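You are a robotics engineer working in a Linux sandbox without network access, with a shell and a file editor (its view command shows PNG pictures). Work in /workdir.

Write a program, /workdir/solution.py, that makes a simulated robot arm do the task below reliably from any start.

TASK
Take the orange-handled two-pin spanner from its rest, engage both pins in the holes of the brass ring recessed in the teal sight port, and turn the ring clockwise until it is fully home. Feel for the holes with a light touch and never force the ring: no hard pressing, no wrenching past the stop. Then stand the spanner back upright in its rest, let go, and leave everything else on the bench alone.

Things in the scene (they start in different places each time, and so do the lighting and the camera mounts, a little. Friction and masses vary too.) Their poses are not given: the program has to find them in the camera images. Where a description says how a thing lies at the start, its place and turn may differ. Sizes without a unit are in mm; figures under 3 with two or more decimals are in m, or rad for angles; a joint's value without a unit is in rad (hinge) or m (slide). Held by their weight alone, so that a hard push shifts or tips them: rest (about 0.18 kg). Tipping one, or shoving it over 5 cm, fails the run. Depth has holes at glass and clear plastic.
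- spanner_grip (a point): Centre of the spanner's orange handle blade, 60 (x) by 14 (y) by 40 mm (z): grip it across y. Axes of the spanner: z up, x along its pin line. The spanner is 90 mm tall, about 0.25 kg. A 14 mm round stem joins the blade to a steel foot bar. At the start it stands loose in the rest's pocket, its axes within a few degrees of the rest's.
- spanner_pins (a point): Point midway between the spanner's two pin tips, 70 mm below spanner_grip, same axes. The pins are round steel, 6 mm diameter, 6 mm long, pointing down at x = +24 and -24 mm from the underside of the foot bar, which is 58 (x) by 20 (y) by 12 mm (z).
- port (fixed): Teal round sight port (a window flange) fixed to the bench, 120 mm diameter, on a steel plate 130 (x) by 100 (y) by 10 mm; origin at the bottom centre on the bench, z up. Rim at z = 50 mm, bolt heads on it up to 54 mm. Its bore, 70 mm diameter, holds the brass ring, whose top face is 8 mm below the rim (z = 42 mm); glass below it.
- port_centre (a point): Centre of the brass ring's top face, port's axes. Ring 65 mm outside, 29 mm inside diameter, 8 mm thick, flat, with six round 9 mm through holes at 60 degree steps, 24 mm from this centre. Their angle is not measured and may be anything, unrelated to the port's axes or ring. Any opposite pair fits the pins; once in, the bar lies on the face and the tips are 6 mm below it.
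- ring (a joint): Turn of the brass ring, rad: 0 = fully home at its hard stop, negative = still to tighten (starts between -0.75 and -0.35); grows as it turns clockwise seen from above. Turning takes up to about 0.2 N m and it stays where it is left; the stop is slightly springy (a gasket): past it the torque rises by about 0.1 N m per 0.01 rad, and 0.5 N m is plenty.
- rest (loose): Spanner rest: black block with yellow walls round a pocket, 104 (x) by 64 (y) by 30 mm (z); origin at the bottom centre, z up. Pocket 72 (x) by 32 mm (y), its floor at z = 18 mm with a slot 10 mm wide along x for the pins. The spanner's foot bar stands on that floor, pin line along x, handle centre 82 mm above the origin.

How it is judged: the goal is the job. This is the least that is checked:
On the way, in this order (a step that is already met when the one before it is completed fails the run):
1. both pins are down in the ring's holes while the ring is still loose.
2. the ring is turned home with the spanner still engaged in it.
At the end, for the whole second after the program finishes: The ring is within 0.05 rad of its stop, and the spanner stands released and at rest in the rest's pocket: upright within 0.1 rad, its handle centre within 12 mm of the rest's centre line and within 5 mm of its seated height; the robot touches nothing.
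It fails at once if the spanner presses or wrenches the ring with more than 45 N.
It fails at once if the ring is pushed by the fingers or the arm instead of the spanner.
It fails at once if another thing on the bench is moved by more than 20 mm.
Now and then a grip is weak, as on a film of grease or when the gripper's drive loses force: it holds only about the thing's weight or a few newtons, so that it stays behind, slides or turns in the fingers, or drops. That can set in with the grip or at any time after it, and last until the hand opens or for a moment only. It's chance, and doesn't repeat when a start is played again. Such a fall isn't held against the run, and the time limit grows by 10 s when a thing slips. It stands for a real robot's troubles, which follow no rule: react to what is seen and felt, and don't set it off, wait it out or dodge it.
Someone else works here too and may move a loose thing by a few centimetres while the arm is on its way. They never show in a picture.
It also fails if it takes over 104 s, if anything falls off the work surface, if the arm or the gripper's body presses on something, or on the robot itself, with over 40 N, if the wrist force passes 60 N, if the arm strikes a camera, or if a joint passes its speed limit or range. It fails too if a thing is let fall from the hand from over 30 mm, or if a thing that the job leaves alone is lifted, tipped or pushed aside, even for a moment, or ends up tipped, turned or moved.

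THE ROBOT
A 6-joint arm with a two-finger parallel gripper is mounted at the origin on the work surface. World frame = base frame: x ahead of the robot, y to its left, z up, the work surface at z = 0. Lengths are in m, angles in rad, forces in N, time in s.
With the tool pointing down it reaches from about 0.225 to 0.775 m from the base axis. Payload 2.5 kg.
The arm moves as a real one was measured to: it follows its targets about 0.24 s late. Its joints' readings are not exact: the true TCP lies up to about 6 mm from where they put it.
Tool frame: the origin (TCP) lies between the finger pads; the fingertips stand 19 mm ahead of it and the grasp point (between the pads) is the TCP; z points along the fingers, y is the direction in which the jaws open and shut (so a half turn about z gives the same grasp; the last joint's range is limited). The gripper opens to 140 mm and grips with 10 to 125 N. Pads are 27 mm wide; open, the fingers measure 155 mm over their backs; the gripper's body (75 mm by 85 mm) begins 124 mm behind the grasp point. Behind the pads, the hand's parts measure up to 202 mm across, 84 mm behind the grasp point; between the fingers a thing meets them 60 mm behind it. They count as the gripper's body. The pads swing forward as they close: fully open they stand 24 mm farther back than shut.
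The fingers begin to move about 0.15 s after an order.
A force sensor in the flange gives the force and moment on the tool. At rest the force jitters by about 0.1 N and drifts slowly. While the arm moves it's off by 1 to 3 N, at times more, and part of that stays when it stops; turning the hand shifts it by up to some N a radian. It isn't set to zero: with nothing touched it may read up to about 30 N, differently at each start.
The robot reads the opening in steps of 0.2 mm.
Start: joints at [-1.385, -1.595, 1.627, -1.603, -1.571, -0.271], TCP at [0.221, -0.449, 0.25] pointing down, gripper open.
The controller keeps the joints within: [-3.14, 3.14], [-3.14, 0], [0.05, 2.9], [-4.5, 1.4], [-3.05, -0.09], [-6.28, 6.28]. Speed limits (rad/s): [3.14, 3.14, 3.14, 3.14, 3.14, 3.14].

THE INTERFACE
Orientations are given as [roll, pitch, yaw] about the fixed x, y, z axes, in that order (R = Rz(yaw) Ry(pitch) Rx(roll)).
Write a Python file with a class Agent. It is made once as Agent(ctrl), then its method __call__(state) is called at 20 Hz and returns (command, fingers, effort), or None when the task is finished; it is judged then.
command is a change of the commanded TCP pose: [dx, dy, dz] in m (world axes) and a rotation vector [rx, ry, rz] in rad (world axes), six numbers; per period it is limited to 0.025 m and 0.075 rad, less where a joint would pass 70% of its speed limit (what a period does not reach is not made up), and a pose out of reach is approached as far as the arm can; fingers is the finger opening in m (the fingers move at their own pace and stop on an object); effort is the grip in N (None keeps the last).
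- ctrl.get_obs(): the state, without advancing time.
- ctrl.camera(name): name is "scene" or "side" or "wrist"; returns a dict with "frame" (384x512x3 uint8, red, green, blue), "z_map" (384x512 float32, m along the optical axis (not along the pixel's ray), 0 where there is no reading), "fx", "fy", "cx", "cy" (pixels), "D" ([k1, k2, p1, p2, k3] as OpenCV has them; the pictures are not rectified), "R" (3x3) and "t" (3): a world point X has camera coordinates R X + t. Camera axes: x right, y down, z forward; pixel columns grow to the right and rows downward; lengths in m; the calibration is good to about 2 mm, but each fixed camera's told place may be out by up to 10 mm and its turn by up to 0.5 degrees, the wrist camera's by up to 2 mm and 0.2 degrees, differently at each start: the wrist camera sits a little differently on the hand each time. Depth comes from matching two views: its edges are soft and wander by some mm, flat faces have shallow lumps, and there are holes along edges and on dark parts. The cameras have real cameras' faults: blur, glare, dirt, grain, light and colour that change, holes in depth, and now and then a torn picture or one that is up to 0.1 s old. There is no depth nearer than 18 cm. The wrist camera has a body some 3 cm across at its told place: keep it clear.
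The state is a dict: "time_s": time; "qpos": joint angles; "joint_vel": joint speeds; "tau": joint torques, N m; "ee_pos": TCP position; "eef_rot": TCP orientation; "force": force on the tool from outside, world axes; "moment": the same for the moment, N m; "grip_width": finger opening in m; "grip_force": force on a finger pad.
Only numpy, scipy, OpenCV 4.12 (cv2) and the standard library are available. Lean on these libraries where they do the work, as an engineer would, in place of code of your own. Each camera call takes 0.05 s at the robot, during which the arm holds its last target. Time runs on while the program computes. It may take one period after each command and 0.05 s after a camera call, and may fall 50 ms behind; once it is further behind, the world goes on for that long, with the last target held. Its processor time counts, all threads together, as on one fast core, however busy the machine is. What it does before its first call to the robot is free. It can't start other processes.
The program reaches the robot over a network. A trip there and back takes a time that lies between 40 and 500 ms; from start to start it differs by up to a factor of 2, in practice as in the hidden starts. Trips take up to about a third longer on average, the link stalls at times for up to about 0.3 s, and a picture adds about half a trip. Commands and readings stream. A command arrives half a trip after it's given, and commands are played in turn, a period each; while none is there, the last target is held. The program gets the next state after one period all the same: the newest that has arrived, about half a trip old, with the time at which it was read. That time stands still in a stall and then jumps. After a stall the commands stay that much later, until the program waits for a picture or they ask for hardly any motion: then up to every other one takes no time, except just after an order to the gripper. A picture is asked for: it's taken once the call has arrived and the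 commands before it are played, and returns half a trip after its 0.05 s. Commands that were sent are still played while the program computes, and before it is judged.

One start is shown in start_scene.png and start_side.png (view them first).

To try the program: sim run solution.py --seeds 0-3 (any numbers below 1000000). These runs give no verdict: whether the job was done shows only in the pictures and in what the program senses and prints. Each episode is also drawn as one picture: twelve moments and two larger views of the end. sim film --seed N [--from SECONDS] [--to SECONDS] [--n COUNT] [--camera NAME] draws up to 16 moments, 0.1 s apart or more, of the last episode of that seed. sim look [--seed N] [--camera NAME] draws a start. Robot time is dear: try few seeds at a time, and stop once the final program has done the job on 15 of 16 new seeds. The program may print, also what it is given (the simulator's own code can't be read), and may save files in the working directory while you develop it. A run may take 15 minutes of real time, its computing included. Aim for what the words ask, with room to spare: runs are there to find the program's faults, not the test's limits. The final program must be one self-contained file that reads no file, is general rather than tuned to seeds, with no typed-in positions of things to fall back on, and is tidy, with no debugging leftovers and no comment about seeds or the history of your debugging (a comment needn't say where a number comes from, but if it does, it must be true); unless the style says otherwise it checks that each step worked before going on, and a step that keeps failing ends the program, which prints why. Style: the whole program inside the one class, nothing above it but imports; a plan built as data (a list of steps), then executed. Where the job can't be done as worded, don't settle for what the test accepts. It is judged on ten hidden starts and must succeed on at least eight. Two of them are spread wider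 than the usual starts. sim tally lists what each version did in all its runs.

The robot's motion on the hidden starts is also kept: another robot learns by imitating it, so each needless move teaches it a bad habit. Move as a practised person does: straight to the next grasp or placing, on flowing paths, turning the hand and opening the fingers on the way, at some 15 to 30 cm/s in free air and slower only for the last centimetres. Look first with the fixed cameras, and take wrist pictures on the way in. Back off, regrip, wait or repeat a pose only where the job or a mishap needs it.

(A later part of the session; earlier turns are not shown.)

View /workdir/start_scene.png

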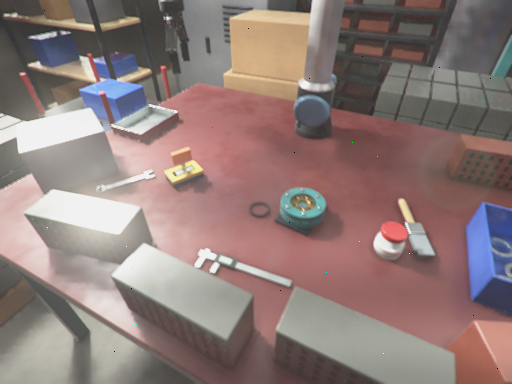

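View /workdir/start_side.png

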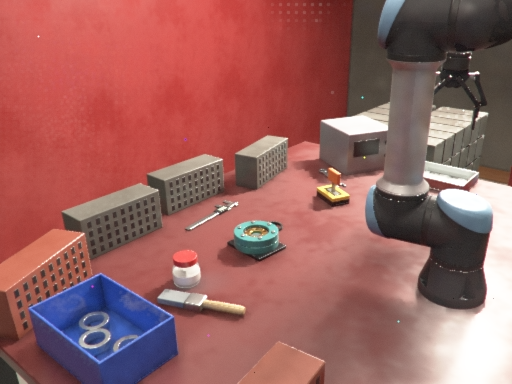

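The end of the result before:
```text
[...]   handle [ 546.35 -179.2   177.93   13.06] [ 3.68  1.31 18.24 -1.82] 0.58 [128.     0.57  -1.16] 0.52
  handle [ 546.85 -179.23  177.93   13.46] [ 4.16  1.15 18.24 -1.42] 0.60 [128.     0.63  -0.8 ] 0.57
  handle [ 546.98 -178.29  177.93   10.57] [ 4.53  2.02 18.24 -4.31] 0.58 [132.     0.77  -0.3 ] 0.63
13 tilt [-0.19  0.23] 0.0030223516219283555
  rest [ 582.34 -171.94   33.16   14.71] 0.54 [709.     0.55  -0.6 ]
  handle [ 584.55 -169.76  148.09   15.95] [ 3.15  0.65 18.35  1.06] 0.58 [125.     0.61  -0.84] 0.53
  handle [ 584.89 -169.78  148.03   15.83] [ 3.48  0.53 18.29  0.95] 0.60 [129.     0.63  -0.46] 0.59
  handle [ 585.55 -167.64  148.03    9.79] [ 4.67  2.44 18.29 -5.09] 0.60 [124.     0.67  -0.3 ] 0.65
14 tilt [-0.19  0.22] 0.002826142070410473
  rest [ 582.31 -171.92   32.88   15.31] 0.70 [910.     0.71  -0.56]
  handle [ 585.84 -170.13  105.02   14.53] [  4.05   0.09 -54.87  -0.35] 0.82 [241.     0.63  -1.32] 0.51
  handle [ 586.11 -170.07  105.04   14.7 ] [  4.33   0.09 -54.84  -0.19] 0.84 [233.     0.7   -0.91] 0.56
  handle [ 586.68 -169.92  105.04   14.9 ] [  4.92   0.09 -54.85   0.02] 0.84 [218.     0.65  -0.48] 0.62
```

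```bash
cd /workdir; cat > solution.py <<'E'
from collections import Counter, deque
from types import SimpleNamespace

import cv2
import numpy as np
from scipy import ndimage
from scipy.optimize import least_squares
from scipy.spatial.transform import Rotation


class Agent:
    """Tightens the sight port's ring with the pin spanner and puts the spanner back.

    The job is a list of steps. A step is a generator of TCP targets, one per control
    period, and raises Mishap if its check fails; a new plan is then built from what is
    known. Poses are 4x4 matrices, and the spanner's pose is that of its grip point.
    """

    class Mishap(Exception):
        """A step did not do what it should."""

    PERIOD = 0.05
    TRIES = 4                  # failures of one step that end the program
    UP = np.array([0.0, 0.0, 1.0])
    FLIP = np.diag([1.0, -1.0, -1.0, 1.0])      # a downward tool on an upright thing

    # Dimensions, m.
    HANDLE_TOP = 0.020         # above the grip point
    PIN_TIPS = 0.070           # below the grip point
    PIN_LENGTH = 0.006
    SEATED = 0.082             # grip point above the bench, in the rest
    REST_TOP = 0.030
    RIM_TOP = 0.050
    RING_TOP = 0.042
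    BOLT_TOP = 0.054

    # Motion and touch.
    TRAVEL_SPEED = 0.26        # m/s
    NEAR_SPEED = 0.15
    FINE_SPEED = 0.06
    TOUCH_SPEED = 0.005
    SWING_SPEED = 1.0          # rad/s
    TOUCH_LEAD = 0.0013        # how far the target may run ahead of the arm; bounds the force
    TOUCH_FORCE = 3.5          # N
    BUMP_FORCE = 18.0
    GRIP_FORCE = 50.0
    FREE_TURN = 0.30           # rad that the ring surely turns before its stop
    TURN_LEAD = 0.04
    STOP_TORQUE = 0.30         # N m

    def __init__(self, ctrl):
        self.ctrl = ctrl
        self.state = None
        self.target = None                      # commanded TCP pose
        self.opening = 0.14
        self.wrenches = deque(maxlen=10)
        self.fixed_cameras = deque(["scene", "side"])
        self.mount = None                       # wrist camera in the tool frame
        self.clutter = None                     # points standing above the bench
        self.rest = self.port = self.ring = self.spanner = None
        self.place = "rest"                     # where the spanner last stood: rest, ring or astray
        self.grasp = None                       # TCP in the spanner's frame, as intended
        self.jaw = 0.014                        # the spanner's width in that grasp
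        self.held = None                        # spanner in the tool frame, None with an empty hand
        self.aloft = self.slipped = self.lost = False
        self.turned = 0.0
        self.home = self.done = False
        self.script = self.execute()

    def __call__(self, state):
        self.state = state
        self.wrenches.append(np.r_[state["force"], state["moment"]])
        if self.target is None:
            self.target = self.tcp()
        target = next(self.script, None)
        if target is None:
            return None
        command = self.difference(self.target, target)
        self.target = target
        return command, self.opening, self.GRIP_FORCE

    # ------------------------------------------------------------------ plan

    def make_plan(self):
        """The steps that lead on from the present situation."""
        if self.rest is None or self.port is None:
            return [self.survey]
        if self.lost:
            return [self.search]
        into_ring = [self.carry_to_port, self.engage]
        into_rest = [self.carry_to_rest, self.seat]
        if self.held is not None and self.slipped:
            set_down = into_ring if self.place == "ring" else into_rest
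            return (set_down if self.aloft else []) + [self.let_go]
        plan = [self.reach, self.grip] if self.held is None else []
        if self.place == "astray":
            return plan + [self.lift] + into_rest + [self.let_go]
        if not self.home:
            if self.place != "ring" or self.aloft:
                plan += [self.lift] + into_ring
            plan += [self.turn_home]
        return plan + [self.lift] + into_rest + [self.let_go, self.withdraw]

    def execute(self):
        failures = Counter()
        while not self.done:
            for step in self.make_plan():
                try:
                    yield from step()
                except self.Mishap as why:
                    name = step.__name__
                    failures[name] += 1
                    print(f"{self.state['time_s']:.1f} s, {name}: {why}")
                    if failures[name] >= self.TRIES:
                        print(f"Giving up: {name} failed {self.TRIES} times.")
                        return
                    break
        print(f"Done: the ring stopped after {self.turned:.2f} rad, the spanner is in its rest.")

    def check(self, condition, why):
        if not condition:
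            raise self.Mishap(why)

    # ----------------------------------------------------------------- steps

    def survey(self):
        """Find the rest, the port and the clutter roughly, with a fixed camera."""
        if self.mount is None:
            self.mount = np.linalg.inv(self.tcp()) @ self.look("wrist").eye
        view = self.look(self.fixed_cameras[0])
        self.fixed_cameras.rotate()
        bench = self.find_bench(view, np.array([0.4, 0.0]), 0.45)
        red, green, blue = cv2.split(cv2.blur(view.frame, (3, 3)).astype(np.float32))
        rest, rest_score = self.match(
            view, bench @ self.pose([0, 0, self.REST_TOP]), self.rest_outline, 0.072, 0.56,
            np.arange(0, np.pi, 0.2), 0.004, 0.007, tint=np.minimum(red, green) - blue)
        port, port_score = self.match(
            view, bench @ self.pose([0, 0, self.RIM_TOP]), self.rim_outline, 0.072, 0.56,
            [0], 0.004, 0.007, tint=np.minimum(green, blue) - red)
        if self.rest is None:
            self.check(rest_score > 0.25, "the rest is not in sight")
            self.rest = self.pose([*rest[:2, 3], 0], self.yaw(rest))
            self.spanner = self.shifted(self.rest, self.SEATED * self.UP)
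        if self.port is None:
            self.check(port_score > 0.25, "the port is not in sight")
            self.port = self.pose([*port[:2, 3], 0])
        if self.clutter is None:
            heights = self.into(bench, view.cloud)[:, 2]
            apart = np.linalg.norm(view.cloud[:, :2] - rest[:2, 3], axis=1) > 0.06
            keep = apart & (heights > 0.03) & (heights < 0.17)
            self.clutter = np.c_[view.cloud[keep, :2], heights[keep]]
        yield self.target

    def reach(self):
        """Bring the open fingers round the handle, looking at it on the way in."""
        self.choose_grasp()
        self.opening = self.jaw + 0.04
        goal = self.spanner @ self.grasp
        if self.distance(self.target, goal) > 0.02:
            above = self.shifted(goal, -0.075 * goal[:3, 2])
            yield from self.travel(above, 0.019)
            if self.place != "astray":
                for _ in range(3):
                    self.find_standing_spanner(self.look("wrist"))
                    seen_from, goal = goal, self.spanner @ self.grasp
                    if self.distance(seen_from, goal) < 0.025:
                        break
                    yield from self.glide([self.shifted(goal, 0.065 * self.UP)], self.NEAR_SPEED)
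            yield from self.glide([self.shifted(goal, -0.045 * goal[:3, 2]), goal], self.NEAR_SPEED)
        yield from self.settle(0.006)

    def grip(self):
        """Centre the fingers on the handle and close them."""
        if self.place != "astray":
            self.find_standing_spanner(self.look("wrist"))
            goal = self.spanner @ self.grasp
            miss = self.difference(self.target, goal)
            if abs(miss[:3] @ goal[:3, 1]) > 0.02 or abs(miss[5]) > 0.6:
                yield from self.rise(0.075)
                raise self.Mishap("the handle is no longer between the fingers")
            yield from self.glide([goal], self.FINE_SPEED, ramp=0.1)
            yield from self.settle(0.004)
        self.opening = 0.0
        widths = deque(maxlen=3)
        for _ in range(40):
            yield self.target
            widths.append(self.state["grip_width"])
            if len(widths) == 3 and np.ptp(widths) < 0.0003 and self.squeezing():
                break
        width, force = self.state["grip_width"], self.state["grip_force"]
        if abs(width - self.jaw) > 0.005 or not self.squeezing():
            self.lost = abs(width - self.jaw) > 0.005
            yield from self.open_fingers()
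            raise self.Mishap(f"poor grip: {1000 * width:.0f} mm wide, {force:.0f} N")
        self.held = np.linalg.inv(self.grasp)
        self.aloft = self.slipped = False

    def lift(self):
        """Draw the spanner straight up and see that it came along."""
        self.aloft = True
        height = self.spanner_height(self.target)
        yield from self.rise(max(0.0, 0.165 - height), self.NEAR_SPEED)
        self.find_held_spanner(self.look("wrist"))
        self.check(not self.slipped, "the spanner slides in the fingers")

    def carry_to_port(self):
        """Bring the pins just above a pair of the ring's holes."""
        upright = self.pose([*self.port[:2, 3], 0.16], self.yaw(self.target @ self.held))
        yield from self.travel(self.holding(upright @ self.pose([-0.015, 0, 0])), self.overhang())
        self.place = "ring"
        steady = False
        for _ in range(4):
            view = self.look("wrist")
            self.find_held_spanner(view)
            holes_seen = self.find_ring(view)
            goal = self.holding(self.shifted(self.ring, (self.PIN_TIPS + 0.018) * self.UP))
            if holes_seen and steady and self.distance(self.target, goal) < 0.005:
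                return
            if not holes_seen:
                goal = self.shifted(goal, -0.03 * self.ring[:3, 0] + 0.015 * self.UP)
            yield from self.glide([goal], self.NEAR_SPEED)
            yield from self.settle(0.004)
            steady = True
        raise self.Mishap("the ring's holes cannot be made out")

    def engage(self):
        """Lower the pins into the holes by feel."""
        face = self.ring[2, 3] + self.PIN_TIPS
        seated = face - self.PIN_LENGTH
        yield from self.approach(self.shifted(self.ring, self.PIN_TIPS * self.UP))
        height = yield from self.touch_down(seated - 0.002)
        if abs(height - face) < 0.0025:
            yield from self.feel_for_holes(height)
            height = yield from self.touch_down(seated - 0.002)
        self.find_held_spanner(self.look("wrist"))
        if abs(self.spanner_height(self.tcp()) - seated) > 0.0025:
            yield from self.rise(0.025)
            raise self.Mishap("the pins did not go in")
        self.spanner = self.target @ self.held
        self.aloft = False

    def turn_home(self):
        """Turn clockwise until the torque tells of the stop, then take the load off."""
        self.check(not self.slipped, "the spanner has moved in the fingers")
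        start, width = self.target, self.state["grip_width"]
        pivot = self.pose((start @ self.held @ self.pose([0, 0, -self.PIN_TIPS]))[:3, 3])
        idle = np.median(self.wrenches, axis=0)[5]
        free = self.FREE_TURN - self.turned

        def turned_by(angle):
            return pivot @ self.pose(yaw=-angle) @ np.linalg.inv(pivot) @ start

        angle = speed = 0.0
        while True:
            actual = -self.difference(start, self.tcp())[5]
            torque = self.wrenches[-1][5] - idle
            self.slipped = not self.squeezing() or abs(self.state["grip_width"] - width) > 0.002
            if self.slipped or torque > self.STOP_TORQUE or self.turned + actual > 1.1:
                break
            speed = min(speed + 0.1, 0.45) if angle < free else 0.12
            limit = max(free, actual + self.TURN_LEAD, angle)
            angle = min(angle + speed * self.PERIOD, limit)
            yield turned_by(angle)
        yield turned_by(max(actual - 0.02, angle - 0.07))
        yield from self.glide([turned_by(actual - 0.07)], self.FINE_SPEED, ramp=0.1, guard=False)
        yield from self.settle(0.001)
        self.turned += actual
        self.spanner = self.target @ self.held
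        self.check(not self.slipped, "the grip gave way")
        if not 0.2 < self.turned < 1.1:
            self.aloft, turned, self.turned = True, self.turned, self.FREE_TURN
            raise self.Mishap(f"no proper stop after {turned:.2f} rad")
        self.home = True

    def carry_to_rest(self):
        """Bring the foot bar just above the pocket, wherever the rest now is."""
        yield from self.travel(self.over_rest(0.155), self.overhang())
        if self.place != "astray":
            self.place = "rest"
        for attempt in range(4):
            view = self.look("wrist")
            self.find_held_spanner(view)
            self.find_rest(view)
            goal = self.over_rest(self.SEATED + 0.03)
            if attempt and self.distance(self.target, goal) < 0.005:
                return
            yield from self.glide([goal], self.NEAR_SPEED)
            yield from self.settle(0.005)
        raise self.Mishap("the rest does not stay in one place")

    def seat(self):
        """Lower the spanner until it stands on the pocket's floor."""
        seated = self.rest[2, 3] + self.SEATED
        goal = self.over_rest(self.SEATED) @ self.held
        yield from self.approach(self.shifted(goal, self.PIN_LENGTH * self.UP))
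        height = yield from self.touch_down(seated - 0.003)
        if height > seated + 0.003:
            yield from self.rise(0.03)
            raise self.Mishap("the pins missed the slot")
        self.spanner = self.target @ self.held
        self.place, self.aloft = "rest", False

    def let_go(self):
        self.held = None
        yield from self.open_fingers()
        if self.target[2, 2] > -0.95:
            yield from self.glide([self.target @ self.pose([0, 0, -0.08])], self.NEAR_SPEED)
        self.done = False

    def withdraw(self):
        """Leave upwards and see that the spanner stands in the pocket."""
        yield from self.rise(0.075, self.NEAR_SPEED)
        view = self.look("wrist")
        self.find_rest(view)
        self.find_standing_spanner(view)
        offset = self.into(self.rest, self.spanner[:3, 3]) - self.SEATED * self.UP
        self.check(np.hypot(*offset[:2]) < 0.010 and abs(offset[2]) < 0.004,
                   "the spanner is not seated")
        self.done = True

    def search(self):
        """Find a spanner that has left the hand, however it lies."""
        self.held, self.aloft, self.opening = None, False, 0.10
        over = self.pose([*self.spanner[:2, 3], 0.2], self.yaw(self.target)) @ self.FLIP
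        if over[2, 3] > self.target[2, 3] + 0.05:
            yield from self.rise(0.05, self.NEAR_SPEED)
        yield from self.glide([over], self.TRAVEL_SPEED)
        yield from self.settle(0.003)
        spanner = self.find_fallen_spanner(self.look("wrist"))
        if spanner is None:
            self.spanner = over @ self.pose([-0.08, 0, 0], np.pi / 2)
            yield from self.glide([self.target @ self.pose(yaw=np.pi / 2)], self.TRAVEL_SPEED)
            raise self.Mishap("the spanner is not in sight")
        self.spanner, self.lost, self.place = spanner, False, "astray"
        seats = {"rest": self.shifted(self.rest, self.SEATED * self.UP),
                 "ring": self.shifted(self.port, (self.RING_TOP + self.PIN_TIPS - self.PIN_LENGTH) * self.UP)}
        for place, seat in seats.items():
            offset = spanner[:3, 3] - seat[:3, 3]
            if spanner[2, 2] > 0.99 and np.hypot(*offset[:2]) < 0.012 and abs(offset[2]) < 0.003:
                self.place = place

    # -------------------------------------------------------------- grasping

    def choose_grasp(self):
        """Grip a standing handle squarely. Grip a fallen one with the hand leaning part of
        the way, so that it leans the rest of the way when the spanner is stood up."""
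        axes = self.spanner[:3, :3]
        if axes[2, 2] > 0.9:
            self.jaw = 0.014
            options = [self.pose([0, 0, 0.001], yaw) @ self.FLIP for yaw in (0, np.pi)]
            self.grasp = min(options, key=lambda grasp: self.effort_to(self.spanner @ grasp))
            return
        self.check(axes[2, 2] > -0.3, "the spanner lies upside down")
        across = int(abs(axes[2, 1]) < abs(axes[2, 0]))
        self.jaw = (0.060, 0.014)[across]
        closing = axes[:, across]
        upward = self.unit(self.UP - closing * closing[2])
        for share in (0.5, 0.35, 0.2):
            along = -self.unit(share * axes[:, 2] + (1 - share) * upward)
            side = np.cross(closing, along)
            side *= np.sign(side[2])
            goal = self.pose(self.spanner[:3, 3])
            goal[:3, :3] = np.c_[side, np.cross(along, side), along]
            pad_corner = 0.016 * -along[2] + 0.0135 * side[2] + (self.jaw / 2) * abs(closing[2])
            handle_under = np.abs(axes[2]) @ (0.030, 0.007, 0.020)
            goal[2, 3] += max(0.0, pad_corner + 0.003 - handle_under)
            if self.within_reach(goal):
                break
        self.grasp = np.linalg.inv(self.spanner) @ goal

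    def within_reach(self, tool):
        wrist = tool[:3, 3] - 0.33 * tool[:3, 2]
        return 0.25 < np.hypot(*wrist[:2]) < 0.77

    def effort_to(self, tool):
        return np.linalg.norm(self.difference(self.target, tool)[3:]) + 10 * (not self.within_reach(tool))

    def holding(self, spanner):
        """The TCP pose that puts the held spanner at this pose."""
        return spanner @ np.linalg.inv(self.held)

    def over_rest(self, height):
        options = [self.holding(self.rest @ self.pose([0, 0, height], yaw)) for yaw in (0, np.pi)]
        return min(options, key=self.effort_to)

    def spanner_height(self, tool):
        return (tool @ self.held)[2, 3]

    def overhang(self):
        """How far the upright spanner's pins hang below the TCP."""
        return self.PIN_TIPS + np.linalg.inv(self.held)[2, 3]

    def squeezing(self):
        return self.state["grip_force"] > 0.5 * self.GRIP_FORCE

    def open_fingers(self):
        self.opening = self.jaw + 0.04
        for _ in range(40):
            yield self.target
            if self.state["grip_width"] > self.jaw + 0.008:
                return
        raise self.Mishap("the fingers do not open")

    def lose_spanner(self, why):
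        self.spanner, self.lost = self.tcp() @ self.held, True
        self.held = None
        raise self.Mishap(why)

    # ---------------------------------------------------------------- motion

    def glide(self, waypoints, speed, ramp=0.25, guard=True):
        """Move through the waypoints, with rounded corners and a smooth start and end."""
        start = self.target
        knots = np.array([self.difference(start, pose) for pose in [start, *waypoints]])
        legs = np.diff(knots, axis=0)
        seconds = np.maximum(np.linalg.norm(legs[:, :3], axis=1) / speed,
                             np.linalg.norm(legs[:, 3:], axis=1) / self.SWING_SPEED)
        ticks = np.maximum(1, np.ceil(seconds / self.PERIOD)).astype(int)
        steps = np.repeat(legs / ticks[:, None], ticks, axis=0)
        window = np.ones(round(ramp / self.PERIOD))
        steps = np.apply_along_axis(np.convolve, 0, steps, window / window.sum())
        for offset in np.cumsum(steps, axis=0):
            pose = self.shifted(start, offset[:3])
            pose[:3, :3] = Rotation.from_rotvec(offset[3:]).as_matrix() @ start[:3, :3]
            yield pose
            if guard:
                yield from self.watch()

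    def watch(self):
        """Stop for a dropped spanner, and back away from a bump."""
        if self.held is not None and self.state["grip_width"] < self.jaw - 0.006:
            self.lose_spanner("the spanner left the fingers")
        jolt = self.jolt()
        if np.linalg.norm(jolt) > self.BUMP_FORCE:
            away = self.shifted(self.tcp(), 0.01 * self.unit(jolt))
            yield from self.glide([away], 0.4, ramp=self.PERIOD, guard=False)
            yield from self.settle(0.002)
            raise self.Mishap("the hand bumped into something")

    def jolt(self):
        """The force against its recent level, which leaves out the sensor's offset and drift."""
        return (self.wrenches[-1] - np.median(self.wrenches, axis=0))[:3]

    def travel(self, goal, overhang):
        """Cross the bench above the clutter and wide of the base, and curve down to the goal."""
        here, there = self.target[:3, 3], goal[:3, 3]
        if np.linalg.norm((there - here)[:2]) < 0.04:
            yield from self.glide([goal], self.NEAR_SPEED)
            return
        track = np.linspace(here, there, 21)
        radii = np.linalg.norm(track[:, :2], axis=1)
        nearest = 1 + np.argmin(radii[1:-1])
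        bend = max(1.0, min(0.34, radii[0], radii[-1]) / radii[nearest])
        track[:, :2] *= np.interp(range(21), [0, nearest, 20], [1, bend, 1])[:, None]
        beneath = np.linalg.norm(self.clutter[:, None, :2] - track[:, :2], axis=2).min(axis=1) < 0.06
        tops = np.sort(np.r_[self.clutter[beneath, 2], [self.BOLT_TOP] * 3])
        cruise = max(tops[-3] + 0.035 + overhang, there[2] + 0.015)
        track[:, 2] = np.linspace(max(here[2], cruise), cruise, 21)
        turn = self.difference(self.target, goal)[3:]
        waypoints = []
        for index in sorted({2, nearest, 19}):
            pose = self.pose(track[index])
            pose[:3, :3] = Rotation.from_rotvec(turn * index / 19).as_matrix() @ self.target[:3, :3]
            waypoints.append(pose)
        if cruise > here[2] + 0.025:
            waypoints.insert(0, self.shifted(self.target, (cruise - here[2] - 0.015) * self.UP))
        yield from self.glide(waypoints + [goal], self.TRAVEL_SPEED, ramp=0.4)

    def rise(self, height, speed=FINE_SPEED):
        yield from self.glide([self.shifted(self.target, height * self.UP)], speed)

    def settle(self, tolerance):
        """Let the lagging arm come up to its target."""
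        for _ in range(30):
            lag = self.difference(self.tcp(), self.target)
            if np.linalg.norm(lag[:3]) < tolerance and np.linalg.norm(lag[3:]) < 8 * tolerance:
                return
            yield self.target
        self.target = self.tcp()

    def approach(self, contact):
        """Line the spanner up and bring it to just above the pose in which it might touch."""
        goal = self.holding(self.shifted(contact, 0.002 * self.UP))
        midway = self.shifted(goal, 0.7 * (self.target[2, 3] - goal[2, 3]) * self.UP)
        yield from self.glide([midway, goal], self.FINE_SPEED, ramp=0.15)

    def touch_down(self, lowest):
        """Sink gently until the spanner touches, ease off, and return its height there."""
        idle = np.median(self.wrenches, axis=0)[2]
        while True:
            height = self.spanner_height(self.tcp())
            lead = height - self.spanner_height(self.target)
            if self.jolt()[2] > self.TOUCH_FORCE or self.wrenches[-1][2] - idle > 2 * self.TOUCH_FORCE:
                yield self.shifted(self.target, (lead + 0.0006) * self.UP)
                return height
            if height < lowest:
                return height
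            sink = np.clip(self.TOUCH_LEAD - lead, 0, self.TOUCH_SPEED * self.PERIOD)
            yield self.shifted(self.target, -sink * self.UP)
            yield from self.watch()

    def feel_for_holes(self, contact):
        """Slide the pins over the face in a small spiral, pressing lightly, until they drop."""
        for _ in range(12):
            yield self.target
        idle = np.median(self.wrenches, axis=0)[2] if False else np.mean(list(self.wrenches)[-4:], axis=0)[2]
        centre, phase, sunk = self.target, 0.0, 0.0
        for _ in range(240):
            press = self.wrenches[-1][2] - idle
            if self.spanner_height(self.tcp()) < contact - 0.0012:
                return
            sunk += np.clip(2.5e-5 * (self.TOUCH_FORCE - press), -2e-4, 1e-4)
            radius = 0.0018 * phase / (2 * np.pi)
            if radius > 0.004:
                return
            if press > 0.5 * self.TOUCH_FORCE:
                phase += 0.004 * self.PERIOD / max(radius, 0.0006)
            yield self.shifted(centre, [radius * np.cos(phase), radius * np.sin(phase), -sunk])

    # ------------------------------------------------------- finding things

    def find_bench(self, view, centre, radius):
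        """The bench's plane round a point, as this picture has it."""
        cloud = view.cloud
        cloud = cloud[(np.linalg.norm(cloud[:, :2] - centre, axis=1) < radius) & (np.abs(cloud[:, 2]) < 0.035)]
        self.check(len(cloud) > 100, "the bench is not in sight")
        terms = np.c_[cloud[:, :2] - centre, np.ones(len(cloud))]
        plane = np.array([0, 0, np.median(cloud[:, 2])])
        for band in (0.012, 0.006, 0.003):
            near = np.abs(terms @ plane - cloud[:, 2]) < band
            plane = np.linalg.lstsq(terms[near], cloud[near, 2], rcond=None)[0]
        return self.pose([*centre, plane[2]], pitch=-plane[0], roll=plane[1])

    def level_at(self, view, thing, height):
        """A level frame at the thing's last known place, this high above the bench."""
        bench = self.find_bench(view, thing[:2, 3], 0.2)
        return self.pose(bench[:3, 3] + height * self.UP, self.yaw(thing))

    def find_rest(self, view):
        top, score = self.match(view, self.level_at(view, self.rest, self.REST_TOP), self.rest_outline,
                                0.072, 0.08, np.arange(-1.5, 1.6, 0.15), 0.002, 0.006)
        top, edge = self.refine(view, top, self.rest_outline, 0.07, 0.006)
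        if score < 0.25 or edge < 0.1:
            self.rest = None
            raise self.Mishap("the rest is not where it was")
        self.rest = self.shifted(top, -self.REST_TOP * self.UP)

    def find_standing_spanner(self, view):
        height = self.SEATED if self.place == "rest" else self.RING_TOP + self.PIN_TIPS - self.PIN_LENGTH
        top, score = self.match(view, self.level_at(view, self.spanner, height + self.HANDLE_TOP),
                                self.handle_outline, 0.04, 0.09, np.arange(-1.5, 1.6, 0.15), 0.002, 0.008)
        top, edge = self.refine(view, top, self.handle_outline, 0.04, 0.004)
        if score < 0.5 or edge < 0.05:
            self.lost = True
            raise self.Mishap("the handle is not standing where it should")
        self.spanner = self.shifted(top, -self.HANDLE_TOP * self.UP)

    def find_ring(self, view):
        """Measure the port and, if they show, the holes. Of the three pairs, take the one that
        leaves the hand least to turn, going in and coming back."""
        rim, score = self.match(view, self.level_at(view, self.port, self.RIM_TOP), self.rim_outline,
                                0.072, 0.08, [0], 0.002, 0.004)
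        rim, edge = self.refine(view, rim, self.rim_outline, 0.07, 0.004)
        if score < 0.25 or edge < 0.1:
            self.port = None
            raise self.Mishap("the port is not where it was")
        self.port = self.shifted(rim, -self.RIM_TOP * self.UP)
        # The glass gives no depth, so it shows the holes as they are halfway through the ring.
        middle = self.shifted(self.port, (self.RING_TOP - 0.004) * self.UP)
        holes, score = self.match(view, middle, self.ring_outline, 0.03, 0.002,
                                  np.arange(0, np.pi / 3, 0.05), 0.001, 0.008, glass=True)
        holes, edge = self.refine(view, holes, self.ring_outline, 0.03, 0.008, glass=True)
        seen = score > 0.15 and edge > 0.04 and self.distance(holes, middle) < 0.005
        now = self.yaw(self.target @ self.held)
        wish = now + (0.2 if self.ring is None else 0.0)
        yaw = wish + (self.yaw(holes) - wish + np.pi / 6) % (np.pi / 3) - np.pi / 6 if seen else now
        self.ring = self.pose([*(holes if seen else middle)[:2, 3], self.port[2, 3] + self.RING_TOP], yaw)
        return seen

    def find_held_spanner(self, view):
        """Measure how the spanner sits in the fingers, and note whether it has slipped."""
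        if self.state["grip_width"] < self.jaw - 0.006:
            self.lose_spanner("the spanner left the fingers")
        tool = view.eye @ np.linalg.inv(self.mount)
        if self.grasp[2, 2] > -0.99:
            points = self.surface(view)
            points = points[self.spanner_solid(self.into(tool @ self.held, points)) < 0.008]
            if len(points) > 50:
                self.held = np.linalg.inv(tool) @ self.fit_spanner(points, view, tool @ self.held)[0]
            return
        # Between flat pads the handle can only slide, and pitch about the closing direction.
        square = tool @ np.linalg.inv(self.grasp)
        x, y, z = self.into(square, self.surface(view)).T
        strip = (np.abs(y) < 0.004) & (np.abs(x) < 0.045) & (z > -0.022) & (z < 0.04)
        if strip.sum() < 25:
            self.slipped = True
            return
        x, z = x[strip], z[strip]
        slope, level = least_squares(lambda line: 1000 * (line[0] * x + line[1] - z), [0, np.median(z)],
                                     loss="cauchy", f_scale=0.5).x
        top, score = self.match(view, square @ self.pose([0, 0, level], pitch=-np.arctan(slope)),
                                self.handle_outline, 0.04, 0.02, [0], 0.001, 0.004)
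        top, edge = self.refine(view, top, self.handle_outline, 0.04, 0.004, turning=False)
        if score < 0.3 or edge < 0.015:
            self.slipped = True
            return
        spanner = top @ self.pose([0, 0, -self.HANDLE_TOP])
        slip = self.difference(square, spanner)
        self.held = np.linalg.inv(tool) @ spanner
        if np.linalg.norm(slip[:3]) > 0.005 or np.linalg.norm(slip[3:]) > 0.07 or not self.squeezing():
            self.slipped = True

    def find_fallen_spanner(self, view):
        """Fit the spanner's solid to each heap of points that is not bench, port or rest."""
        points = self.surface(view)
        height = self.into(self.find_bench(view, self.spanner[:2, 3], 0.25), points)[:, 2]
        from_port = np.linalg.norm(points[:, :2] - self.port[:2, 3], axis=1)
        on_port = ((from_port < 0.064) & (height < self.BOLT_TOP + 0.002)) | ((from_port < 0.085) & (height < 0.013))
        on_rest = (self.box(self.into(self.rest, points)[:, :2], (0.052, 0.032)) < 0.004) & (height < 0.033)
        near = np.linalg.norm(points[:, :2] - self.spanner[:2, 3], axis=1) < 0.25
        points = points[near & (height > 0.01) & (height < 0.15) & ~on_port & ~on_rest]
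        if len(points) < 50:
            return None
        cells = tuple(((points[:, :2] - points[:, :2].min(axis=0)) / 0.008).astype(int).T)
        grid = np.zeros(np.max(cells, axis=1) + 1, bool)
        grid[cells] = True
        labels = ndimage.label(ndimage.binary_dilation(grid))[0][cells]
        best, best_share = None, 0.75
        for label in np.unique(labels):
            heap = points[labels == label]
            if len(heap) < 50 or not 0.045 < np.linalg.norm(np.ptp(heap, axis=0)) < 0.15:
                continue
            heap = heap[::max(1, len(heap) // 150)]
            centre = heap.mean(axis=0)
            axes = np.linalg.svd(heap - centre, full_matrices=False)[2].T
            axes *= np.sign(np.linalg.det(axes))
            for turn in Rotation.create_group("O").as_matrix():
                start = self.pose(centre - 0.006 * self.UP)
                start[:3, :3] = axes @ turn
                if turn[:, 0].sum() < 0 or start[2, 2] < -0.5:
                    continue
                rise = 0.012 if start[2, 2] < 0.7 else heap[:, 2].max() - self.HANDLE_TOP - centre[2]
                spanner, share = self.fit_spanner(heap, view, start @ self.pose([0, 0, rise]))
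                if share > best_share:
                    best, best_share = spanner, share
        return best

    # --------------------------------------------------------- picture tools

    def look(self, camera):
        shot = self.ctrl.camera(camera)
        self.state = self.ctrl.get_obs()
        eye = self.pose(-shot["R"].T @ shot["t"])
        eye[:3, :3] = shot["R"].T
        view = SimpleNamespace(
            frame=shot["frame"], depth=cv2.medianBlur(shot["z_map"], 3), eye=eye, D=shot["D"],
            K=np.array([[shot["fx"], 0, shot["cx"]], [0, shot["fy"], shot["cy"]], [0, 0, 1]]))
        view.cloud = self.points(view, view.depth > 0, 4)
        return view

    def points(self, view, mask, stride):
        rows, cols = stride * np.array(np.nonzero(mask[::stride, ::stride]))
        self.check(len(rows) > 0, "the picture has no depth")
        rays = cv2.undistortPointsIter(np.c_[cols, rows].astype(float)[:, None], view.K, view.D,
                                       None, None, (cv2.TERM_CRITERIA_COUNT, 10, 0))[:, 0]
        local = np.c_[rays, np.ones(len(rays))] * view.depth[rows, cols][:, None]
        return local @ view.eye[:3, :3].T + view.eye[:3, 3]

    def surface(self, view):
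        """World points of the picture, without the smeared ones along edges."""
        jump = cv2.morphologyEx(view.depth, cv2.MORPH_GRADIENT, np.ones((3, 3)))
        return self.points(view, (view.depth > 0) & (jump < 0.006), 2)

    def section(self, view, plane, half, step, tolerance, glass):
        """Resample the picture on a square of a plane. Returns the cells' places, those where
        something lies in the plane, those where the view goes through it, the heights seen
        and the pixel maps. Cells that are hidden count as neither."""
        count = round(half / step)
        ticks = step * np.arange(-count, count + 1)
        xy = np.stack(np.meshgrid(ticks, ticks), axis=-1)
        local = np.linalg.inv(view.eye) @ plane
        to_ray = local[:3, [0, 1, 3]] @ [[step, 0, ticks[0]], [0, step, ticks[0]], [0, 0, 1]]
        maps = cv2.initUndistortRectifyMap(view.K, view.D, np.linalg.inv(to_ray), np.eye(3),
                                           xy.shape[:2], cv2.CV_32FC1)
        read = cv2.remap(np.float32(view.depth > 0), *maps, cv2.INTER_LINEAR)
        depth = cv2.remap(view.depth, *maps, cv2.INTER_LINEAR) / np.maximum(read, 1e-3)
        plane_depth = np.maximum(xy @ local[2, :2] + local[2, 3], 1e-3)
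        height = np.where(read > 0.5, np.linalg.inv(local)[2, 3] * (1 - depth / plane_depth), np.nan)
        speck = np.ones((int(0.003 / step) | 1,) * 2, np.uint8)
        solid = cv2.morphologyEx(np.uint8(np.abs(height) < tolerance), cv2.MORPH_OPEN, speck) > 0
        through = np.isnan(height) if glass else height < -tolerance
        return xy, solid, through, height, maps

    def match(self, view, plane, outline, size, reach, yaws, step, tolerance, glass=False, tint=None):
        """Best place of a flat outline in a plane, and its score: 1 if all of it shows and fits."""
        xy, solid, through, _, maps = self.section(view, plane, reach + size, step, tolerance, glass)
        weight = 1.0 if tint is None else np.clip(cv2.remap(tint, *maps, cv2.INTER_LINEAR) / 25, 0.3, 1)
        evidence = np.float32(weight * solid - through)
        middle, count = len(xy) // 2, round(size / step)
        patch = xy[middle - count:middle + count + 1, middle - count:middle + count + 1]
        found = []
        for yaw in yaws:
            gap = outline(patch @ self.pose(yaw=yaw)[:2, :2])
            inside, round_it = gap < 0, (gap >= 0) & (gap < 0.008)
            template = np.float32(inside / inside.sum() - round_it / round_it.sum()) / 2
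            _, score, _, (col, row) = cv2.minMaxLoc(cv2.matchTemplate(evidence, template, cv2.TM_CCORR))
            found.append((plane @ self.pose([*xy[row + count, col + count], 0], yaw), score))
        return max(found, key=lambda entry: entry[1])

    def refine(self, view, plane, outline, size, tolerance, glass=False, turning=True):
        """Fit a matched outline to the edges seen. Returns its pose and the length of edge used."""
        step = 0.0005
        xy, solid, through, height, _ = self.section(view, plane, size, step, tolerance, glass)
        edge = xy[solid & ndimage.binary_dilation(through)]

        def misfit(fit, points):
            """fit: x and y, arc at 50 mm, and how much larger the outline looks; all in mm."""
            cos, sin = np.cos(fit[2] / 50), np.sin(fit[2] / 50)
            gaps = 1000 * outline((points - fit[:2] / 1000) @ [[cos, -sin], [sin, cos]])
            return gaps - (-0.2 if glass else fit[3])

        fit = np.zeros(4)
        free = np.array([1, 1, turning, 1])
        for gate in (4, 2):
            points = edge[np.abs(misfit(fit, edge)) < gate]
            if len(points) < 20:
                return plane, 0.0
            fit = free * least_squares(lambda trial: np.r_[misfit(free * trial, points), 0.1 * trial], fit,
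                                       loss="soft_l1", f_scale=0.5, ftol=1e-4).x
        level = np.median(height[solid & (outline(xy) < 0.0)])
        return plane @ self.pose([*fit[:2] / 1000, level], fit[2] / 50), step * len(points)

    def fit_spanner(self, points, view, start):
        """Fit the whole spanner to surface points. Returns its pose and the share that fit."""
        local = self.into(start, points)
        towards = self.into(start, view.eye[:3, 3]) - local
        both = np.stack([local, local + 0.004 * towards / np.linalg.norm(towards, axis=1)[:, None]])

        def moved(fit):
            return self.pose(fit[:3] / 1000, *fit[3:] / 50)

        def misfit(fit):
            on_surface, in_front = 1000 * self.spanner_solid(self.into(moved(fit), both))
            return np.r_[on_surface, np.minimum(in_front, 0), 0.02 * fit]

        fit = least_squares(misfit, np.zeros(6), loss="soft_l1", f_scale=0.7, ftol=1e-3, max_nfev=25).x
        gaps = np.abs(misfit(fit)[:-6]).reshape(2, -1).max(axis=0)
        return start @ moved(fit), np.mean(gaps < 1.2)

    # ------------------------------------------- shapes, as signed distances

    @staticmethod
    def box(points, half):
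        gap = np.abs(points) - half
        return np.linalg.norm(np.maximum(gap, 0), axis=-1) + np.minimum(gap.max(axis=-1), 0)

    def rest_outline(self, xy):
        return np.maximum(self.box(xy, (0.052, 0.032)), -self.box(xy, (0.036, 0.016)))

    def handle_outline(self, xy):
        return self.box(xy, (0.028, 0.005)) - 0.002

    @staticmethod
    def rim_outline(xy):
        return np.abs(np.linalg.norm(xy, axis=-1) - 0.0475) - 0.0125

    @staticmethod
    def ring_outline(xy):
        point = xy[..., 0] + 1j * xy[..., 1]
        hole = 0.024 * np.exp(1j * np.pi / 3 * np.round(np.angle(point) / (np.pi / 3)))
        return np.maximum(0.0145 - np.abs(point), 0.0045 - np.abs(point - hole))

    def spanner_solid(self, points):
        handle = self.box(points, (0.030, 0.007, 0.020))
        stem = np.maximum(np.linalg.norm(points[..., :2], axis=-1) - 0.007, np.abs(points[..., 2] + 0.036) - 0.02)
        bar = self.box(points + 0.058 * self.UP, (0.029, 0.010, 0.006))
        return np.minimum(handle, np.minimum(stem, bar))

    # -------------------------------------------------------------- geometry

    def tcp(self):
        return self.pose(self.state["ee_pos"], *self.state["eef_rot"][::-1])

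    @staticmethod
    def pose(position=(0, 0, 0), yaw=0.0, pitch=0.0, roll=0.0):
        pose = np.eye(4)
        pose[:3, :3] = Rotation.from_euler("xyz", [roll, pitch, yaw]).as_matrix()
        pose[:3, 3] = position
        return pose

    @staticmethod
    def shifted(pose, shift):
        pose = pose.copy()
        pose[:3, 3] += shift
        return pose

    @staticmethod
    def difference(start, end):
        """Shift and rotation vector from one pose to another, in world axes."""
        turn = Rotation.from_matrix(end[:3, :3] @ start[:3, :3].T)
        return np.r_[end[:3, 3] - start[:3, 3], turn.as_rotvec()]

    @staticmethod
    def distance(start, end):
        return np.linalg.norm(end[:3, 3] - start[:3, 3])

    @staticmethod
    def into(frame, points):
        return (points - frame[:3, 3]) @ frame[:3, :3]

    @staticmethod
    def yaw(pose):
        return np.arctan2(pose[1, 0], pose[0, 0])

    @staticmethod
    def unit(vector):
        return vector / np.linalg.norm(vector)
E
sed -i 's/np.median(self.wrenches, axis=0)\[2\] if False else //; /^        self.done = False$/d' solution.py
cat > devbase.py <<'E'
import numpy as np, pickle, os, sys, functools, importlib.util
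sp=importlib.util.spec_from_file_location('sol','/workdir/solution.py');sol=importlib.util.module_from_spec(sp);sp.loader.exec_module(sol)
np.set_printoptions(precision=1,suppress=True,linewidth=200)
def sh(T): return None if T is None else np.r_[T[:3,3]*1000,sol.Rotation.from_matrix(T[:3,:3]).as_euler('xyz',degrees=True)]
class Ctl:
    def __init__(s,c,a): s.c=c;s.a=a
    def get_obs(s): return s.c.get_obs()
    def camera(s,n):
        r=s.c.camera(n);s.a.pics.append(dict(r,name=n,step=s.a.cur,t_s=s.a.state['time_s'],cmd=s.a.target));return r
class Dev(sol.Agent):
    verbose=True
    def __init__(s,c):
        s.pics=[];s.log=[];s.cur='';s.notes=[];super().__init__(Ctl(c,s))
    def note(s,*a):
        if s.verbose: print('   ',*a)
    def make_plan(s):
        def wrap(f):
            @functools.wraps(f)
            def g():
                s.cur=f.__name__;s.note('>>',s.cur,'%.1f'%s.state['time_s']);yield from f()
            return g
        return [wrap(f) for f in super().make_plan()]
    def match(s,v,pl,o,*a,**k):
        r=super().match(v,pl,o,*a,**k);s.sc=r[1]
        if s.cur=='survey': s.note(o.__name__,sh(r[0]),'%.2f'%r[1])
        return r
    def refine(s,v,pl,o,*a,**k):
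        r=super().refine(v,pl,o,*a,**k);s.pics[-1].setdefault('fits',[]).append((o.__name__,r[0]))
        if k.get('turning',True): s.note(o.__name__,sh(r[0]),'%.2f %.3f'%(s.sc,r[1]))
        return r
    def find_held_spanner(s,v):
        super().find_held_spanner(v);s.note('held',sh(s.grasp@s.held),s.slipped,'%.2f'%s.sc)
    def find_fallen_spanner(s,v):
        r=super().find_fallen_spanner(v);s.note('fallen',sh(r));return r
    def touch_down(s,l):
        h=yield from super().touch_down(l);s.note('touch, mm above lowest %.1f'%((h-l)*1000));return h
    def tweak(s,r): return r
    def __call__(s,st):
        try: r=super().__call__(st)
        except Exception:
            s.save();raise
        if r is not None: r=s.tweak(r)
        s.log.append(dict(st,cmd=s.target,step=s.cur,w=s.opening))
        if r is None: s.save()
        return r
    def save(s):
        f='/workdir/data/r_%d.pkl'%os.getpid();print(f);pickle.dump((s.log,s.pics,s.mount),open(f,'wb'))
E
cat > dev.py <<'E'
import sys; sys.path.insert(0,'/workdir')
from devbase import *
class Agent(Dev): pass
E
sim run dev.py --seeds 0-1
```

```text
seed 0: ran (28.19 s, 0.32 s of it while the program computed)
  peaks (forces smoothed over 0.04 s; joint_speed as a share of its limit): {'wrist_N': 8.6, 'joint_speed': 0.18}
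  printed:
        >> survey 0.0
        rest_outline [ 584.2 -172.2   38.     0.4    0.2   11.5] 0.46
        rim_outline [648.3 251.7  60.2   0.3   0.3   0. ] 0.72
        >> reach 0.5
        handle_outline [ 583.9 -171.1  104.7    0.     0.    14.4] 0.84 0.092
        >> grip 4.0
        handle_outline [ 586.1 -170.9  105.2    0.     0.    15.5] 0.89 0.101
        >> lift 5.0
        held [-0.2  0.8  0.   0.   0.1  0. ] False 0.58
        >> carry_to_port 6.0
        held [ 0.2  0.6 -0.   0.   0.3  0. ] False 0.57
        rim_outline [644.4 257.   53.5   0.    0.    0. ] 0.71 0.369
        ring_outline [645.1 257.3  45.4   0.    0.   27.7] 0.73 0.179
        held [-0.3  0.8 -0.   0.   0.3  0. ] False 0.58
        rim_outline [644.7 257.   53.8   0.    0.   -0. ] 0.65 0.350
        ring_outline [645.3 256.7  45.7   0.    0.   26.9] 0.31 0.081
        >> engage 9.4
        touch, mm above lowest 2.0
        held [ 0.3  0.7  0.  -0.   0.2  0. ] False 0.59
        >> turn_home 12.8
        >> lift 17.6
        held [ 0.2  0.5 -0.   0.  -0.   0. ] False 0.55
        >> carry_to_rest 18.5
        held [ 0.4  0.5  0.  -0.   0.2 -0. ] False 0.57
        rest_outline [ 582.6 -172.3   33.     0.     0.    14. ] 0.49 0.295
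        held [ 0.2  0.7  0.   0.   0.1 -0. ] False 0.59
        rest_outline [ 582.4 -172.4   33.1    0.     0.    14.2] 0.55 0.309
        >> seat 22.1
        touch, mm above lowest 3.2
        >> let_go 25.4
        >> withdraw 25.8
        rest_outline [ 582.1 -173.    32.9    0.     0.    14.8] 0.68 0.356
        handle_outline [ 581.7 -172.3  105.     0.     0.    14.1] 0.90 0.111
    Done: the ring stopped after 0.56 rad, the spanner is in its rest.
    /workdir/data/r_3789.pkl
seed 1: ran (30.29 s, 0.31 s of it while the program computed)
  peaks (forces smoothed over 0.04 s; joint_speed as a share of its limit): {'wrist_N': 10.87, 'joint_speed': 0.3}
  printed:
        >> survey 0.0
        rest_outline [611.9 251.9  26.8  -0.3   0.1 171.9] 0.56
        rim_outline [ 411.9 -172.2   44.4    0.3   -0.1   -0. ] 0.61
        >> reach 0.4
        handle_outline [600.7 258.3 104.9   0.    0.  174.8] 0.84 0.104
        >> grip 5.2
        handle_outline [601.  258.6 105.4   0.    0.  173.4] 0.92 0.097
        >> lift 6.0
        held [ 0.5 -2.4  0.2 -0.  -0.  -0. ] False 0.54
        >> carry_to_port 7.0
        held [ 0.  -2.   0.3  0.   0.1  0. ] False 0.54
        rim_outline [ 401.3 -172.8   52.6    0.     0.     0. ] 0.42 0.205
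        ring_outline [ 401.1 -174.2   44.3    0.     0.    23.3] 0.47 0.123
        held [ 0.3 -2.2  0.3  0.   0.1 -0. ] False 0.55
        rim_outline [ 398.7 -175.2   52.3    0.     0.     0. ] 0.63 0.340
        ring_outline [ 399.1 -175.4   44.5    0.     0.    22.8] 0.26 0.069
        >> engage 10.7
        touch, mm above lowest 2.0
        held [ 0.  -2.2  0.3 -0.  -0.2 -0. ] False 0.53
        >> turn_home 14.0
        >> lift 20.2
        held [ 0.2 -2.1  0.2  0.   0.1  0. ] False 0.55
        >> carry_to_rest 21.0
        held [ 0.4 -2.1  0.2  0.  -0.2 -0. ] False 0.55
        rest_outline [603.  258.4  33.1   0.    0.  174. ] 0.50 0.277
        held [ 0.1 -2.2  0.2 -0.   0.1  0. ] False 0.55
        rest_outline [603.1 259.7  33.5   0.    0.  172.7] 0.53 0.300
        >> seat 24.5
        touch, mm above lowest 3.0
        >> let_go 27.7
        >> withdraw 28.0
        rest_outline [603.3 259.7  33.2   0.    0.  173.1] 0.68 0.364
        handle_outline [602.8 260.3 105.1   0.    0.  173.3] 0.94 0.114
    Done: the ring stopped after 0.75 rad, the spanner is in its rest.
    /workdir/data/r_3792.pkl
seed 0 drawn, picture: /workdir/pics/film_8_0.png
seed 1 drawn, picture: /workdir/pics/film_8_1.png
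2 run
```

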